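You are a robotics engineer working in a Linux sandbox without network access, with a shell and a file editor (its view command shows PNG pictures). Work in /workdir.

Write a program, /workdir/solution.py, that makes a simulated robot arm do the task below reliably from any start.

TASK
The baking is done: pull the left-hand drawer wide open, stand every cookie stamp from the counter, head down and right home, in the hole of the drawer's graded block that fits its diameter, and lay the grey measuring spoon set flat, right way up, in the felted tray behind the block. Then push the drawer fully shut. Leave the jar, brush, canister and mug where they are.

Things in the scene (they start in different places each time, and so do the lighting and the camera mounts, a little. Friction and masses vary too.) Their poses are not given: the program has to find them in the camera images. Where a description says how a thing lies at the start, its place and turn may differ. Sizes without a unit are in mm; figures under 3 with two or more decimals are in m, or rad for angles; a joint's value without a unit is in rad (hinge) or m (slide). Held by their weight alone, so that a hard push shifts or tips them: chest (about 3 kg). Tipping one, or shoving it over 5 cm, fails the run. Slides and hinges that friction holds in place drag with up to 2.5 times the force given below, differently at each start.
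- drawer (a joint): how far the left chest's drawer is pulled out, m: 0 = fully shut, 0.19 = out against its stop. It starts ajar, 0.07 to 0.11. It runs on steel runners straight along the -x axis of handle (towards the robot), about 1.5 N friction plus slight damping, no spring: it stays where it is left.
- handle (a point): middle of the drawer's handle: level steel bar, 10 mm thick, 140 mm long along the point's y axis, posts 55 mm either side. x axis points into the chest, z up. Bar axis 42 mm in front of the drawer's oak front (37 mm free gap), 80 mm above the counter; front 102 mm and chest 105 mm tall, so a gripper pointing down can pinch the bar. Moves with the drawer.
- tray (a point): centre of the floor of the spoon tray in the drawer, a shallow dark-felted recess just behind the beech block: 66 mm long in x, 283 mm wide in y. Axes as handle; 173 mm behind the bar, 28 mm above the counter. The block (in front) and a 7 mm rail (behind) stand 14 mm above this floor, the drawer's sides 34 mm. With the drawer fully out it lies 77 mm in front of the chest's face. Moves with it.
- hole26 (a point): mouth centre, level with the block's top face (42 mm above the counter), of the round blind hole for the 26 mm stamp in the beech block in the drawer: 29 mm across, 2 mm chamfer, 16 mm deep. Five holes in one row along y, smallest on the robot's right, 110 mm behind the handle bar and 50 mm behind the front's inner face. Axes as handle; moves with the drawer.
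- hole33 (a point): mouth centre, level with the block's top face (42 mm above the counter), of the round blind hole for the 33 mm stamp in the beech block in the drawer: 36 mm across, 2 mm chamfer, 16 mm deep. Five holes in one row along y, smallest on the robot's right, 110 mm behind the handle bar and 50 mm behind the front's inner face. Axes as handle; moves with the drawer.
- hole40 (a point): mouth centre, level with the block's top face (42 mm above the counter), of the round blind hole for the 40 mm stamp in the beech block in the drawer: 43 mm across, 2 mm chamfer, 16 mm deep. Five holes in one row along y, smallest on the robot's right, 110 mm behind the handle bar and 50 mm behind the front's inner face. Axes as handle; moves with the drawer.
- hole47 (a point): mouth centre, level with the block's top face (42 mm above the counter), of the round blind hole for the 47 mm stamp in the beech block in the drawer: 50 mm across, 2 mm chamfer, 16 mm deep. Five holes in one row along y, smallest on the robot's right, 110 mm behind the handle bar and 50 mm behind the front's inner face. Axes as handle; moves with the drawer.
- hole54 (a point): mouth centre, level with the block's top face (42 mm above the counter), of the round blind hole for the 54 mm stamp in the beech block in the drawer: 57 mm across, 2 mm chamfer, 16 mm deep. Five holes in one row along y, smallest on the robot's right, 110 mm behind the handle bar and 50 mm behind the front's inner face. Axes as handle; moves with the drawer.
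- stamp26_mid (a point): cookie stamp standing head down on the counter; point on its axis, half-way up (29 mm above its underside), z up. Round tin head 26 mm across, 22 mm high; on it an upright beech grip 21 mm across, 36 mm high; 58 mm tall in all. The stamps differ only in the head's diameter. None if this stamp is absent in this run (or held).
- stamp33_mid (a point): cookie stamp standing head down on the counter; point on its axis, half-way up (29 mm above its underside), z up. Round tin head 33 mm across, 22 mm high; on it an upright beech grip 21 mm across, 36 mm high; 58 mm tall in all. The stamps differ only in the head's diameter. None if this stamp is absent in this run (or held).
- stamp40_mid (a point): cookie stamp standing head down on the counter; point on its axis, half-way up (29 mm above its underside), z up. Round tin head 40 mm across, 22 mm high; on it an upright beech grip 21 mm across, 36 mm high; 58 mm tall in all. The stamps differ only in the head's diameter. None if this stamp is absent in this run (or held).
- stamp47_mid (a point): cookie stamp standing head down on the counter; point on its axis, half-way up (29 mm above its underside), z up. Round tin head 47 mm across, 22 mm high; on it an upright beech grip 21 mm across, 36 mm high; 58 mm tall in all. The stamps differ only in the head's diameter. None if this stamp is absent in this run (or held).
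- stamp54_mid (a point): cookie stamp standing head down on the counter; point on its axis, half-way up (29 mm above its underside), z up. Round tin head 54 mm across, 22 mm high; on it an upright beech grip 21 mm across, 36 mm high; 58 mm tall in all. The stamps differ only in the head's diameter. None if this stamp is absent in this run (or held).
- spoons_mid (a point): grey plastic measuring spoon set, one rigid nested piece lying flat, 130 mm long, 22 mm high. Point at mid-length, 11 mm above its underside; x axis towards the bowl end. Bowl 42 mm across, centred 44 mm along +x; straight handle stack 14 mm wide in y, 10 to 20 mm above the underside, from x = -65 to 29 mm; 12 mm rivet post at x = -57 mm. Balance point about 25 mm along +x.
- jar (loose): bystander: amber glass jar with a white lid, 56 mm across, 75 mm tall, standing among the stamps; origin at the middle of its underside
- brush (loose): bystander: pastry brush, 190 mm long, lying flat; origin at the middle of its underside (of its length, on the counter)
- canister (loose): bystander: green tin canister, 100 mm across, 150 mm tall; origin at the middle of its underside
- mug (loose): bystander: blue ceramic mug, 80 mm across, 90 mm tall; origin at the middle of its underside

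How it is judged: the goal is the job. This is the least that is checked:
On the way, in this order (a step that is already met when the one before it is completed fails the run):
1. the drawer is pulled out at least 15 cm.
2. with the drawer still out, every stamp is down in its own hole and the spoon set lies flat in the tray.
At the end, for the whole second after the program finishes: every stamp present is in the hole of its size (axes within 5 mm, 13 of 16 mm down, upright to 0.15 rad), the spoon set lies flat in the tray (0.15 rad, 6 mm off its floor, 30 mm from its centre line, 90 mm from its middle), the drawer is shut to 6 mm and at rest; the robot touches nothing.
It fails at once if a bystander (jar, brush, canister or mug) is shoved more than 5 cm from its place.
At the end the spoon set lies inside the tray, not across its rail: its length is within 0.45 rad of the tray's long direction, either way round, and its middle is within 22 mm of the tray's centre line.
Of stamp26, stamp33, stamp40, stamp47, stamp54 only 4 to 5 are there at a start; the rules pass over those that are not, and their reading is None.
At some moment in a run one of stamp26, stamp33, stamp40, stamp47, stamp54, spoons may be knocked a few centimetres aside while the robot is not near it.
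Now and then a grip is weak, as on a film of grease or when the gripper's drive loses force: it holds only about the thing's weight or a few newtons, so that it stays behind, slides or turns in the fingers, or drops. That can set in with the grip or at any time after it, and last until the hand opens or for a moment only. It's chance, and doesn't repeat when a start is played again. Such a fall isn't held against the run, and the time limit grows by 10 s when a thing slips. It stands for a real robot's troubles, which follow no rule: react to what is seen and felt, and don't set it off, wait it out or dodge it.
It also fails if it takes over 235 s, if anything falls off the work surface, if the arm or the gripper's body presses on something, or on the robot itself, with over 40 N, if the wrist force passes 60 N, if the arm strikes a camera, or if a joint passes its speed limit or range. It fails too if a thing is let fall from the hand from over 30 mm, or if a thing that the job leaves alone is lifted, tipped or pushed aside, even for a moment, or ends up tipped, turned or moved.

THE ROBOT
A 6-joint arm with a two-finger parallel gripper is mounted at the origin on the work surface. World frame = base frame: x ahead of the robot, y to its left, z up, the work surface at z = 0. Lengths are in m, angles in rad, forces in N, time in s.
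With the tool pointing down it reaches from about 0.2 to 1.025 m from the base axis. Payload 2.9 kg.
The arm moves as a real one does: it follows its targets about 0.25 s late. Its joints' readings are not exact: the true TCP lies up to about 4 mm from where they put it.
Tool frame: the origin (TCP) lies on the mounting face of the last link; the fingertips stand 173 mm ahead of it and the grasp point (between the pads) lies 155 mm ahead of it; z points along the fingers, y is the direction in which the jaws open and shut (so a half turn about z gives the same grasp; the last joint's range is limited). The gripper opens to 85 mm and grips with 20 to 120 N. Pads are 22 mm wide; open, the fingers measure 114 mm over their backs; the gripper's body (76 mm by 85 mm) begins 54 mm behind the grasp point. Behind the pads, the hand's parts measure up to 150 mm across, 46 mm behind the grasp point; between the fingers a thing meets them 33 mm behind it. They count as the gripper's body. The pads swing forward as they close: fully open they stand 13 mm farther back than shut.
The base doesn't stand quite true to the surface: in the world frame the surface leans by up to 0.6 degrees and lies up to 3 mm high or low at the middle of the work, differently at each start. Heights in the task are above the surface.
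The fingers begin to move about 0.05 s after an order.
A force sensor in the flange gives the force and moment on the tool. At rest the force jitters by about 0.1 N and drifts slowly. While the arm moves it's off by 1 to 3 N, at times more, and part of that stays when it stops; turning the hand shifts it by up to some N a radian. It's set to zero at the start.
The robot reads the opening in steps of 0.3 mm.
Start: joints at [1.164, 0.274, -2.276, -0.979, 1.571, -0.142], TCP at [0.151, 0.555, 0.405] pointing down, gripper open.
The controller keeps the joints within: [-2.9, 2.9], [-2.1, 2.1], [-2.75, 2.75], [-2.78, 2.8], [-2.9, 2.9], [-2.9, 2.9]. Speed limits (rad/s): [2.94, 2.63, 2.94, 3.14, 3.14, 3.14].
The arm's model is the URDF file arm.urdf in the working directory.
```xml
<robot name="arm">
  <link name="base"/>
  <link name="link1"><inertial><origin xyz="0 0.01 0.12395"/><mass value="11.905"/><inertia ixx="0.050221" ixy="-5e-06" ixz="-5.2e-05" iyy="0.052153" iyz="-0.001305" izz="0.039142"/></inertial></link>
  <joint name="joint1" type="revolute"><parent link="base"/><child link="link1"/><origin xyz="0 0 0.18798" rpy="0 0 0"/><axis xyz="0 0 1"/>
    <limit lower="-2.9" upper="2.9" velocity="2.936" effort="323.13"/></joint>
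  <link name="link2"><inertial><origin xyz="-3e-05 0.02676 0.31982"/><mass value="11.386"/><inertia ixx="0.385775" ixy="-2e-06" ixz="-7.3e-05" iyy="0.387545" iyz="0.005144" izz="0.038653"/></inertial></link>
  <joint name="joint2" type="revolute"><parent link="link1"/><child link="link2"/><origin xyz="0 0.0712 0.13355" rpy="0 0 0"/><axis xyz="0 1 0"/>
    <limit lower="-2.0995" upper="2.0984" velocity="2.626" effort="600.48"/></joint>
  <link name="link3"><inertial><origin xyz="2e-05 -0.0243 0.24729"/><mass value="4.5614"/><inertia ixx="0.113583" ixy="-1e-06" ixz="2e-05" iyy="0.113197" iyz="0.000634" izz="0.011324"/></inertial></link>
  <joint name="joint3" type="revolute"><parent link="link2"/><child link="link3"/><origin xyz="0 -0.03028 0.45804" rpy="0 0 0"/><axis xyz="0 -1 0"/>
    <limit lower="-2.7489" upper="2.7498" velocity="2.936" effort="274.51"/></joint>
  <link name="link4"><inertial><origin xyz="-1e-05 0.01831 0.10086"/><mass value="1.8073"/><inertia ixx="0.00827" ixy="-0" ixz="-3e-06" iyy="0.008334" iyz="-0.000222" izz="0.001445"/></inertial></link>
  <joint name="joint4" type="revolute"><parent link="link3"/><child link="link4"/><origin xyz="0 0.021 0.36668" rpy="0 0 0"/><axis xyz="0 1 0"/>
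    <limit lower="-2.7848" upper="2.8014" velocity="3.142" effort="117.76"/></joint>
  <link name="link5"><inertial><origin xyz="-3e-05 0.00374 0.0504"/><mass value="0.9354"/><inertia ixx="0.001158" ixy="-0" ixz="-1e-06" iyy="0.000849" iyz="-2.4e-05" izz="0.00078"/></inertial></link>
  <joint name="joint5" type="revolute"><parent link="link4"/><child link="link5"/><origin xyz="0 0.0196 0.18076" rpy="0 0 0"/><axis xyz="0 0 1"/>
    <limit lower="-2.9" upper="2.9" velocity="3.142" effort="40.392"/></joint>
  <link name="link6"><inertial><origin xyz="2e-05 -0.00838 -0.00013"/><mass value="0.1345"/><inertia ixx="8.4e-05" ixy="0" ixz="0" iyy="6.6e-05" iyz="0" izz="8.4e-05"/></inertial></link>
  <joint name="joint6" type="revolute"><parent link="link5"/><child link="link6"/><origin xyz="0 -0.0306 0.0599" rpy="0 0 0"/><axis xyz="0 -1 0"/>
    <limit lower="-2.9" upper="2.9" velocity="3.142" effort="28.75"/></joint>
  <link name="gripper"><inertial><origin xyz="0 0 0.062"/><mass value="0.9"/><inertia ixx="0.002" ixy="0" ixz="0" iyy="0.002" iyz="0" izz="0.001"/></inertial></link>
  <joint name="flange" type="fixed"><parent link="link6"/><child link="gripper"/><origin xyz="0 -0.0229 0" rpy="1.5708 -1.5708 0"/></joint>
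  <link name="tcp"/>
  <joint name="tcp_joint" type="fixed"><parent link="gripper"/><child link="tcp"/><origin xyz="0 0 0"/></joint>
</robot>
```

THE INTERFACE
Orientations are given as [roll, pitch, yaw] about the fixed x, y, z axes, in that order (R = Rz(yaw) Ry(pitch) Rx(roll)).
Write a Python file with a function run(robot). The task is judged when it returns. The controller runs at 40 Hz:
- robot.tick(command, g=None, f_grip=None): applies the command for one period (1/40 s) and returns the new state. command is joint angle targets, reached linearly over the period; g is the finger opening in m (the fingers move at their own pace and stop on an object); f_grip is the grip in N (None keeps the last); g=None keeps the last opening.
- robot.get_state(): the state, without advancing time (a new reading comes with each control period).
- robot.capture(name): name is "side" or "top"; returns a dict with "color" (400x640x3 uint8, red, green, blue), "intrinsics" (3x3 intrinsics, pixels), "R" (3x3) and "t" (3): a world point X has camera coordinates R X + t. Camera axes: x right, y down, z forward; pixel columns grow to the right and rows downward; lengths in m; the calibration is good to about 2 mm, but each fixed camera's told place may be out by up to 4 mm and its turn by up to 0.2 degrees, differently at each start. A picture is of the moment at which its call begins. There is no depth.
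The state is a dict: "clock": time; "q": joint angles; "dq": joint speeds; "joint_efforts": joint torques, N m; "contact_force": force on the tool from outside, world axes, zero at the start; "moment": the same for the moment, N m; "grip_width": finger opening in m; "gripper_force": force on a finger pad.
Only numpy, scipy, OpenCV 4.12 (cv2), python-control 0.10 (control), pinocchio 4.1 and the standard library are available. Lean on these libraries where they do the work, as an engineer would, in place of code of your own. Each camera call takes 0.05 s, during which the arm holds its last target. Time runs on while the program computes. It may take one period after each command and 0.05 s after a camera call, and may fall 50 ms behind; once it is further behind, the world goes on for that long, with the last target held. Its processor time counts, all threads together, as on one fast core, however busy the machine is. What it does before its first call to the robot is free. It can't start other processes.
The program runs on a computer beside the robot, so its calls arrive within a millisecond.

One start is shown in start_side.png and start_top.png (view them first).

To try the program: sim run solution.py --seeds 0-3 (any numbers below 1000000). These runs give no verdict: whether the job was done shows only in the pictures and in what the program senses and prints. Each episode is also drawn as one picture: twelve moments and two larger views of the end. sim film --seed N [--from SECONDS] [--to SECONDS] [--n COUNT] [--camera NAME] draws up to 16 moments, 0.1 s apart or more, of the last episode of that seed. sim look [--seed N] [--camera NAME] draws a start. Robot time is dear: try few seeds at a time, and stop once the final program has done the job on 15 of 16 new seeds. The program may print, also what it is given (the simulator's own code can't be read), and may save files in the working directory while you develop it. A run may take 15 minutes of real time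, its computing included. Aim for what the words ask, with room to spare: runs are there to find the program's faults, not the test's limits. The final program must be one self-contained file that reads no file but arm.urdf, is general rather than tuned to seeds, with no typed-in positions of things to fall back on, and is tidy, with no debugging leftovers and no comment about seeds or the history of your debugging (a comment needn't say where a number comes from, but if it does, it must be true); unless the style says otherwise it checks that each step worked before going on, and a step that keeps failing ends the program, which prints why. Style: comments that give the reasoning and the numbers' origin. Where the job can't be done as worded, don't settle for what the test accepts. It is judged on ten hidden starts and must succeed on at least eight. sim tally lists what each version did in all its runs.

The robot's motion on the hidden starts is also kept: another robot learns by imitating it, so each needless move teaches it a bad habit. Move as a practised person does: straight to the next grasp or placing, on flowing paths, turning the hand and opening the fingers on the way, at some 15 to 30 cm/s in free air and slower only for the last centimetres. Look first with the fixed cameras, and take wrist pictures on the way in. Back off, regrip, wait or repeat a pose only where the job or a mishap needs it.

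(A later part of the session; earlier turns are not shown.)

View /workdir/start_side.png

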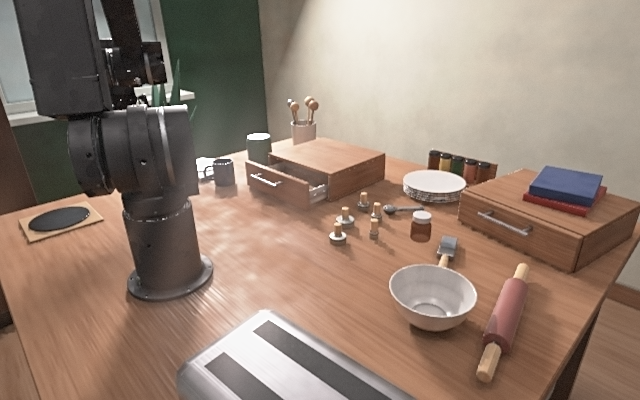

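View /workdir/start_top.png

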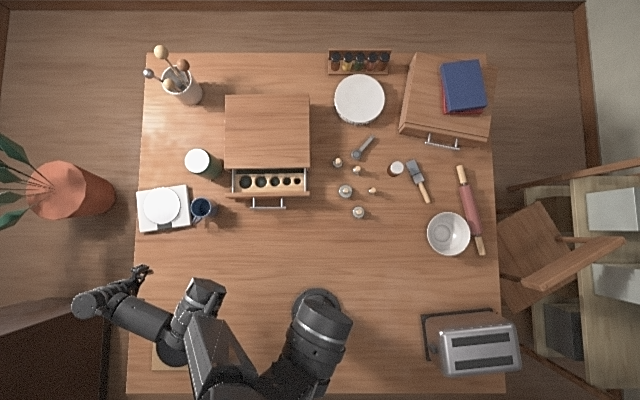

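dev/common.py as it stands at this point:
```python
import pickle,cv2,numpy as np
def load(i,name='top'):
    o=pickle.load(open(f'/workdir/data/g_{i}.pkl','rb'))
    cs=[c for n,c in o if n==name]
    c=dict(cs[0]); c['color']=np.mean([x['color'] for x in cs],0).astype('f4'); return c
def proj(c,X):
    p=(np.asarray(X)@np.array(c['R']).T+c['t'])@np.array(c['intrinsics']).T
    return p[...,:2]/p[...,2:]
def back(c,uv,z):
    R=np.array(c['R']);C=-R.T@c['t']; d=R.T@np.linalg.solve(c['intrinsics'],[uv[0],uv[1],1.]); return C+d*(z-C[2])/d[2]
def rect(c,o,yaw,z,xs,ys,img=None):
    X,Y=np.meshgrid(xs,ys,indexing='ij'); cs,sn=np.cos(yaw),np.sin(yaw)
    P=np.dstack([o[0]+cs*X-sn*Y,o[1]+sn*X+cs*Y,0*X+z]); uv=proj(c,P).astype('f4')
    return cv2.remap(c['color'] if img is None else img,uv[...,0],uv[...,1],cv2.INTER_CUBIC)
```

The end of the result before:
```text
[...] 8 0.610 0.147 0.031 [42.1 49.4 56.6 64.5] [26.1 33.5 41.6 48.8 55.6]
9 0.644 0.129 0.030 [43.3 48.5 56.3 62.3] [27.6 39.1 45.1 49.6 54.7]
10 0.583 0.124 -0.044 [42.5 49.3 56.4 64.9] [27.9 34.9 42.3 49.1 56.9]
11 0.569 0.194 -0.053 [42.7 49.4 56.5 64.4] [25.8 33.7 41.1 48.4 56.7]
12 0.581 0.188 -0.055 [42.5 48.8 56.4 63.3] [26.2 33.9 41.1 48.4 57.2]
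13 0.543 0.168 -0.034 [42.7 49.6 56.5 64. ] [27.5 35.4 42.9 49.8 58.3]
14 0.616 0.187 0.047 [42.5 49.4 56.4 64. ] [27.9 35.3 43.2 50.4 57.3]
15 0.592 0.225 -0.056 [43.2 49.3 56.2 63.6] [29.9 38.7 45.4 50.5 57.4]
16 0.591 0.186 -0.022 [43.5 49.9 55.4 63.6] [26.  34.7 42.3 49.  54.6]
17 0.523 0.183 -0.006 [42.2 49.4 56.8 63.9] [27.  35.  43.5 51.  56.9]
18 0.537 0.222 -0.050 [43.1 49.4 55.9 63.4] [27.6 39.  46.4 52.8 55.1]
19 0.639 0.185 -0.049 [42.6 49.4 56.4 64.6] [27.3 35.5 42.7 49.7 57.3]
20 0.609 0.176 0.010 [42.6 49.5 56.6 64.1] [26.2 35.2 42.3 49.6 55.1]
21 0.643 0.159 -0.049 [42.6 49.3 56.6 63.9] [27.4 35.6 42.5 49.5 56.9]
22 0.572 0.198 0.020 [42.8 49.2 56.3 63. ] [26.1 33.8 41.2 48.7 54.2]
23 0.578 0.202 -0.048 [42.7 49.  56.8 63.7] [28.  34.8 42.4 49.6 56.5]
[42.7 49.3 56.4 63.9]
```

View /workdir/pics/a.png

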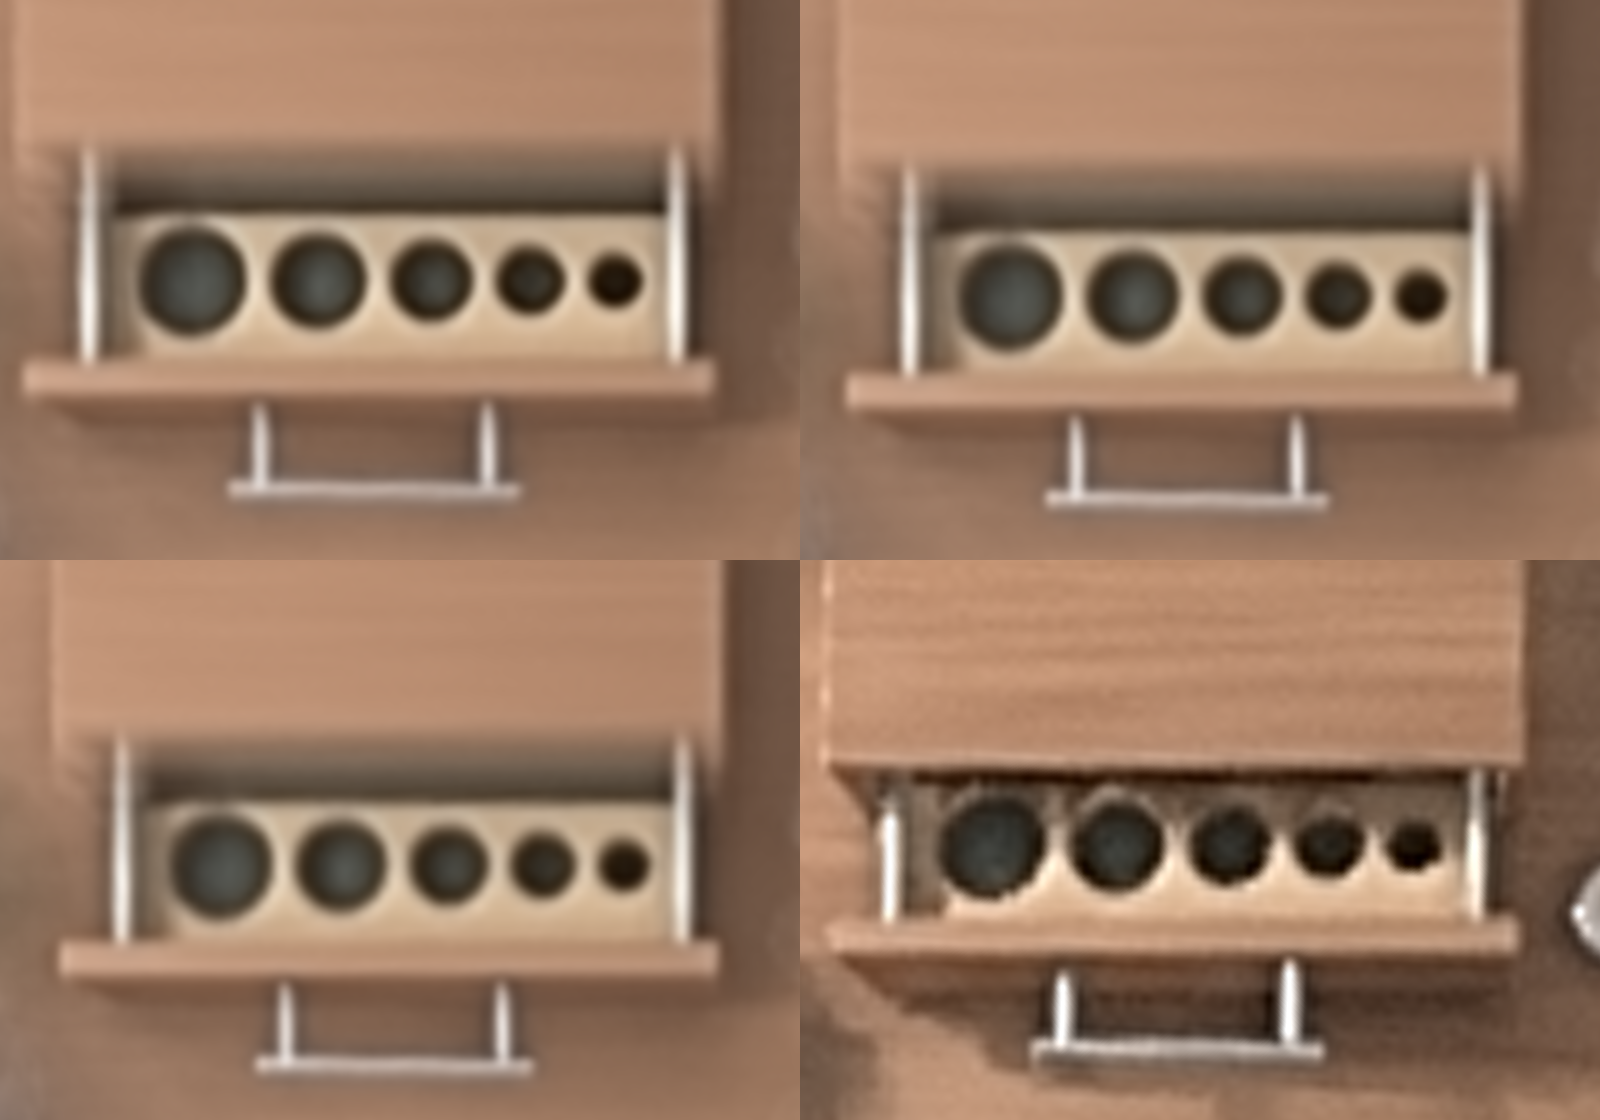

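```bash
cd /workdir/dev; cat > psf.py <<'E'
from common import *
from scipy.optimize import least_squares
np.set_printoptions(precision=3,suppress=True,linewidth=150)
# plate edge / jar lid to measure the camera's blur
for i,(u,v) in {1:(413,180),15:(391,184),21:(347,210),6:(352,220)}.items():
    c=load(i); im=c['color'][v-12:v+13,u-12:u+13]
    Y=im@np.array([.299,.587,.114]); C=im[...,0]-im[...,2]
    print(np.round(Y[12]).astype(int)); print(np.round(Y[:,12]).astype(int)); print(np.round(C[:,12]).astype(int))
    V,U=np.mgrid[-12:13,-12:13].astype(float)
    m=(U-V)>3
    def mod(p,ch):
        cov=np.clip(.5-(np.hypot(U-p[0],V-p[1])-p[2]),0,1)
        if ch=='c': return cv2.GaussianBlur(cov,(0,0),p[3])
        a=cv2.GaussianBlur(cov,(0,0),abs(p[3])+.01); return a+p[4]*(a-cv2.GaussianBlur(a,(0,0),p[5]))
    def res(p,ch,I):
        A=np.c_[mod(p,ch)[m],np.ones(m.sum())]; return A@np.linalg.lstsq(A,I[m],rcond=None)[0]-I[m]
    r=least_squares(res,[0,0,6.8,1.3],args=('c',C)); print('c',r.x,r.fun.std())
    r=least_squares(res,[0,0,6.8,.5,.6,1.2],args=('y',Y)); print('y',r.x,r.fun.std())
E
python3 psf.py
```

```text
[132 131 133 120  78  71  87 203 254 247 238 236 233 234 234 235 235 237 243 251 244 113  85  85  90]
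[140 143 140 134 129 126 177 244 246 238 236 235 233 235 236 238 245 253 216 116  58  84 112 120 114]
[74 74 73 71 65 55 42 25 18 10  7  5  5  5  5  7 11  8 28 39 49 57 62 65 66]
c [3.945 0.575 2.871 6.782] 12.98862243783092
y [      1.978       0.268       6.507       0.434 3791900.153       5.169] 18.600533228896843
[150 151 151 148  81  80  98 231 250 240 235 233 232 232 232 233 235 240 248 216 142 140 147 148 150]
[149 141 135 135 138 223 244 239 234 234 232 231 232 233 237 245 247 174  85  62 135 155 155 152 150]
[71 69 66 60 50 37 24 16 10  7  7  6  7  8 10 14 18 31 41 51 59 64 67 69 70]
c [ 0.919 -0.76   6.677  1.668] 2.1166279510685833
y [ 0.94  -0.987  6.341  0.437  0.73   1.577] 4.586188475684049
[147 146 146 148 128  58 119 232 219 208 206 204 203 203 200 204 204 214 220 134  97  99 101 100  99]
[143 142 141 136 129 164 206 214 208 203 200 202 203 206 207 211 222 207 115  78 123 139 135 133 133]
[68 68 66 61 52 40 27 18 11  9  7  7  7  7  8 11 17 24 35 46 55 61 64 65 66]
c [1.052 0.688 6.783 3.9  ] 3.9760171572881546
y [      0.543      -0.488       6.382       0.46  1253276.538       4.959] 15.117341959929519
[113 110 107 110 105  83  74 131 190 186 177 178 177 180 178 181 183 193 195 162 110 111 114 118 119]
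[108 104  99 104 108 102 119 170 179 178 173 179 177 177 181 183 187 192 203 148 104 108 113 117 121]
[54 53 53 51 47 42 35 26 19 14 12 11 10 10 11 11 13 17 23 32 41 48 53 56 56]
c [0.631 0.647 6.862 1.938] 1.2337956602586717
y [1.207 0.607 6.038 0.663 5.065 0.512] 7.05603570672116
```

```bash
cd /workdir/dev; cat > vis.py <<'E'
import cv2
import numpy as np
from scipy.optimize import least_squares, linear_sum_assignment
cv2.setNumThreads(1)
SIZES=(26,33,40,47,54)
HOLE_Y=dict(zip(SIZES,(-.113,-.0705,-.021,.0355,.099)))
def rot(a):
    c,s=np.cos(a),np.sin(a); return np.array([[c,-s],[s,c]])
def blur(a,s): return cv2.GaussianBlur(a,(0,0),s)
def luma_response(a):
    a=blur(a,.45); return 1.75*a-.75*blur(a,1.5)
def chroma_response(a): return blur(a,1.65)

class View:
    def __init__(self,shots):
        s=shots[0]
        rgb=np.mean([x['color'] for x in shots],0,dtype=np.float32)
        self.rgb=rgb
        self.K,self.R,self.t=(np.array(s[k]) for k in('intrinsics','R','t'))
        self.eye=-self.R.T@self.t
        self.luma=rgb@np.float32([.299,.587,.114])
        self.soft=blur(self.luma,1.75)
        self.warm=rgb[...,0]-rgb[...,2]
        sat=self.warm/(self.soft+5)
        small=cv2.resize(np.clip(sat*200,0,255).astype(np.uint8),None,fx=.25,fy=.25,interpolation=cv2.INTER_AREA)
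        self.wood=cv2.resize(blur(cv2.medianBlur(small,13).astype(np.float32),1)/200,sat.shape[::-1])
        self.grey=1-sat/np.maximum(self.wood,.1)
    def pixel(self,xy,z):
        xy=np.asarray(xy); p=(xy@self.R[:,:2].T+self.R[:,2]*z+self.t)@self.K.T
        return p[...,:2]/p[...,2:]
    def slope(self,uv):
        uv=np.asarray(uv,float)
        d=((uv-self.K[:2,2])/np.diag(self.K)[:2])@self.R[:2]+self.R[2]
        return d[...,:2]/d[...,2:]
    def ground(self,uv,z): return self.eye[:2]+self.slope(uv)*(z-self.eye[2])
    def sample(self,img,xy,z):
        uv=self.pixel(xy,z).astype(np.float32)
        return cv2.remap(img,uv.reshape(-1,uv.shape[-2],2),None,cv2.INTER_LINEAR,borderMode=cv2.BORDER_REPLICATE).reshape(uv.shape[:-1])

class Patch:
    def __init__(self,view,xy,z,half):
        u,v=np.round(view.pixel(xy,z)).astype(int); hu,hv=np.broadcast_to(half,2)
        self.box=np.s_[v-hv:v+hv+1,u-hu:u+hu+1]
        b=view.slope(np.dstack(np.mgrid[self.box][::-1]))
        self.b=b[...,0]+1j*b[...,1]
        self.a=complex(*view.eye[:2])-self.b*view.eye[2]
        self.px=(view.eye[2]-z)/view.K[0,0]
        self.luma=view.luma[self.box]
        self.grey=(view.grey*view.soft)[self.box]
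        self.view=view
    def at(self,z): return self.a+self.b*z
    def cover(self,d): return np.clip(.5-d/self.px,0,1)
    def disc(self,c,z,r): return self.cover(abs(self.at(z)-c)-r)
    def post(self,c,z0,z1,r):
        z=np.clip(((c-self.a)/self.b).real,z0,z1); return self.disc(c,z,r)
    def slab(self,c,yaw,z,x0,x1,y0,y1):
        p=(self.at(z)-c)*np.exp(-1j*yaw)
        return (self.cover(p.real-x1)-self.cover(p.real-x0))*(self.cover(p.imag-y1)-self.cover(p.imag-y0))
def stack(layers):
    left=1.; out=[]
    for l in layers:
        out.append(l*left); left=left*(1-l)
    return np.dstack(out+[left]).astype(np.float32)
def shade(parts,img,w,ridge=None):
    A=(parts*w[...,None]).reshape(-1,parts.shape[-1]).astype(float); y=(img*w).ravel()
    H=A.T@A+1e-3*np.eye(A.shape[1])
    if ridge is not None: H=H+ridge.T@ridge
    c=np.linalg.solve(H,A.T@y)
    r=A@c-y
    return (r if ridge is None else np.r_[r,ridge@c]),c

def fit_stamp(view,xy,size=None):
    P=Patch(view,xy,.03,12); c0=complex(*xy)
    w=np.clip((.044-abs(P.at(.03)-c0))/.008,0,1)
    info={}
    def res(p):
        c=c0+1e-3*complex(p[0],p[1]); r=(p[2] if size is None else size)/2e3
        parts=stack([P.disc(c,.057,.0100),P.post(c,.022,.056,.0105),P.disc(c,.022,r),P.post(c,0,.022,r)])
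        rl,cl=shade(luma_response(parts),P.luma,w)
        rg,cg=shade(chroma_response(parts),P.grey,w,np.array([[0,.5,0,0,0],[0,0,0,.5,0]]))
        info.update(cl=cl,cg=cg)
        return np.r_[rl/12,rg/3]
    best=None
    for d0 in ((30,47) if size is None else (None,)):
        r=least_squares(res,[0,0]+([d0] if d0 else []),loss='soft_l1',max_nfev=15,diff_step=None,xtol=1e-3,ftol=1e-3)
        if best is None or r.cost<best.cost: best=r
    res(best.x)
    return np.array(xy)+best.x[:2]*1e-3,(best.x[2] if size is None else size),best.cost,info

def peaks(view):
    g=view.grey; d=blur(g,2)-blur(g,6)
    m=(d==cv2.dilate(d,np.ones((11,11))))&(d>.04)
    v,u=np.nonzero(m); xy=view.ground(np.c_[u,v],.035)
    k=(xy[:,0]>.28)&(xy[:,0]<.78)&(xy[:,1]>-.42)&(xy[:,1]<.12)
    return xy[k],d[v,u][k]
E
cat > t1.py <<'E'
from common import load
from vis import *
import time
np.set_printoptions(precision=0,suppress=True,linewidth=170)
T=[]
for i in range(24):
    v=View([load(i)]); xy,d=peaks(v); print('seed',i)
    im=cv2.resize(v.rgb[115:260,290:450,::-1].astype('u1'),None,fx=3,fy=3,interpolation=cv2.INTER_CUBIC)
    for p,s in zip(xy,d):
        t=time.time(); q,dd,cost,info=fit_stamp(v,p)
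        a=np.linspace(0,6.28,24,endpoint=False); ring=v.sample(v.grey,q+.042*np.c_[np.cos(a),np.sin(a)],.02)
        if i in(1,6,21):print(' ',q*1e3,'%.2f d=%.1f cost %.0f ring %.2f t %.3f'%(s,dd,cost,ring.max(),time.time()-t),info['cl'],info['cg'])
        u=(v.pixel(q,.022)-[290,115]+.5)*3
        if ring.max()<.3: cv2.putText(im,'%.1f'%dd,(int(u[0])+15,int(u[1])),0,.5,(0,255,255),1)
        cv2.circle(im,(int(u[0]),int(u[1])),1,(0,0,255),-1)
    T.append(im)
for b in range(2): cv2.imwrite(f'../pics/t{b}.png',np.vstack([np.hstack(T[12*b+4*r:12*b+4*r+4]) for r in range(3)]))
E
OMP_NUM_THREADS=1 python3 t1.py
```

View /workdir/pics/t0.png

View /workdir/pics/t1.png

```text
seed 0
seed 1
  [724.  -3.] 0.05 d=30.0 cost 661 ring 0.05 t 0.021 [165. 168. 141. 153. 133.] [18.  9.  6. 17. -0.]
  [ 709. -373.] 0.06 d=47.0 cost 254 ring 0.03 t 0.016 [142. 126. 130. 132. 129.] [ 15.  11.   5. -21.  -1.]
  [ 628. -174.] 0.36 d=47.0 cost 2017 ring 0.75 t 0.015 [147. 149. 122. 131. 126.] [116. 153.  23. 130.   4.]
  [575.  97.] 0.17 d=45.5 cost 2610 ring 0.60 t 0.026 [ 93.  86. 144. 175. 147.] [ 10.  94.  48. 164.  25.]
  [562.  18.] 0.35 d=45.5 cost 3749 ring 0.64 t 0.052 [142. 148. 124. 142. 131.] [119. 196.  24. 286.  20.]
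  [ 555. -403.] 0.45 d=46.9 cost 5202 ring 0.81 t 0.021 [218. 245. 181.  90. 166.] [ 391.  137.  184. -370.   90.]
  [ 544. -188.] 0.52 d=47.2 cost 1483 ring 0.70 t 0.045 [135. 138. 126. 108. 123.] [147. 124. 112. -90.  14.]
  [529.  88.] 0.13 d=47.3 cost 2269 ring 0.51 t 0.033 [ 71.  62. 156. 195. 179.] [ 34.  23.  58. -74.  45.]
  [507.  22.] 0.30 d=28.0 cost 3409 ring 0.66 t 0.042 [190. 160. 132. 130. 134.] [ 200.  182. -140.  104.   27.]
  [495. -60.] 0.37 d=51.2 cost 2849 ring 0.31 t 0.039 [195. 218. 135.  98. 120.] [ 205.   12.   97. -215.   25.]
  [ 485. -322.] 0.40 d=47.0 cost 1413 ring 0.02 t 0.053 [184. 218. 147. 139. 127.] [ 190.  106.   82. -130.    7.]
  [ 424. -149.] 0.34 d=46.8 cost 401 ring -0.00 t 0.022 [198. 199. 141. 122. 131.] [145.  88.  46. -60.  -5.]
  [ 406. -396.] 0.21 d=29.9 cost 370 ring -0.01 t 0.026 [196. 151. 107. 137. 135.] [88. 68.  4.  7. -2.]
  [ 310. -299.] 0.42 d=46.9 cost 5573 ring 0.82 t 0.050 [213. 227. 168. 149. 168.] [ 303.   33.  159. -494.   78.]
seed 2
seed 3
seed 4
seed 5
seed 6
  [ 700. -174.] 0.49 d=47.0 cost 1069 ring 0.68 t 0.067 [124. 122. 113. 112. 115.] [141.  89.  87. -13.   8.]
  [ 619. -207.] 0.35 d=47.1 cost 1248 ring 0.68 t 0.030 [125. 114. 103. 107. 106.] [119.  48.  42. -96.  12.]
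  [604. -69.] 0.32 d=46.9 cost 738 ring 0.07 t 0.053 [161. 147. 118. 117. 114.] [152.  16.  49. -85.  11.]
  [ 587. -387.] 0.38 d=46.7 cost 1298 ring 0.17 t 0.058 [120. 148. 106. 102. 110.] [ 136.   70.   67. -108.   21.]
  [573.  68.] 0.32 d=47.0 cost 2126 ring 0.65 t 0.045 [127. 125. 100. 109. 109.] [ 90. 148.  26. 152.  13.]
  [ 548. -290.] 0.21 d=30.0 cost 129 ring 0.01 t 0.023 [140. 123.  79. 100. 104.] [66. 44. 19.  1. -0.]
  [514.  67.] 0.27 d=50.5 cost 1777 ring 0.70 t 0.059 [148. 122. 110.  97. 108.] [ 123.   47.   42. -141.   23.]
  [ 465. -380.] 0.40 d=46.7 cost 2444 ring 0.55 t 0.025 [139. 167. 119. 114. 124.] [ 190.   60.   95. -229.   43.]
  [ 452. -301.] 0.30 d=47.0 cost 345 ring -0.03 t 0.048 [129. 140. 112. 116. 111.] [ 86.  57.  25. -46.  -3.]
  [ 397. -161.] 0.44 d=49.7 cost 690 ring 0.07 t 0.161 [179. 178. 179. 106. 112.] [ 186.   11.  183. -108.   11.]
  [ 290. -417.] 0.23 d=48.8 cost 3405 ring 0.77 t 0.014 [142. 177. 127. 104. 133.] [ 187.   48.  111. -275.   89.]
seed 7
seed 8
seed 9
seed 10
seed 11
seed 12
seed 13
seed 14
seed 15
seed 16
seed 17
seed 18
seed 19
seed 20
seed 21
  [695. 107.] 0.21 d=47.0 cost 1205 ring 0.62 t 0.023 [ 81.  76.  85. 158. 110.] [39. 26. 54. 17. 21.]
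  [690.  23.] 0.33 d=46.7 cost 2103 ring 0.62 t 0.039 [115. 133.  94. 137. 106.] [ 82. 149.  26. 201.  11.]
  [ 634. -300.] 0.47 d=46.9 cost 838 ring 0.64 t 0.031 [113. 113. 108. 116. 116.] [118.  94.  71. -71.  13.]
  [635.  87.] 0.09 d=47.1 cost 1233 ring 0.27 t 0.040 [ 79. 121. 142. 153. 150.] [ 27.  27.  32. -52.  17.]
  [630.  21.] 0.28 d=31.3 cost 2392 ring 0.87 t 0.045 [175. 165. 133. 151. 123.] [176. 132. -52. 161.  22.]
  [ 612. -380.] 0.30 d=47.0 cost 1452 ring 0.61 t 0.028 [123. 126. 115. 118. 119.] [ 57.  86.  51. -12.   5.]
  [ 547. -414.] 0.32 d=47.0 cost 832 ring 0.11 t 0.035 [140. 137. 112. 125. 122.] [105.  73.  52. -78.  14.]
  [ 530. -178.] 0.20 d=47.0 cost 261 ring 0.02 t 0.021 [154. 123. 119. 129. 127.] [ 66.  53.  15. -24.  -1.]
  [ 447. -138.] 0.47 d=49.9 cost 1666 ring 0.11 t 0.056 [200. 204. 199.  26. 136.] [ 241.   14.  222. -284.   22.]
  [ 442. -416.] 0.35 d=47.0 cost 621 ring 0.02 t 0.034 [152. 147. 109. 122. 119.] [103. 110.  21. -43.   4.]
  [ 314. -277.] 0.37 d=46.8 cost 2423 ring 0.50 t 0.041 [154. 188. 137. 128. 135.] [ 177.   51.  114. -274.   41.]
seed 22
seed 23
```

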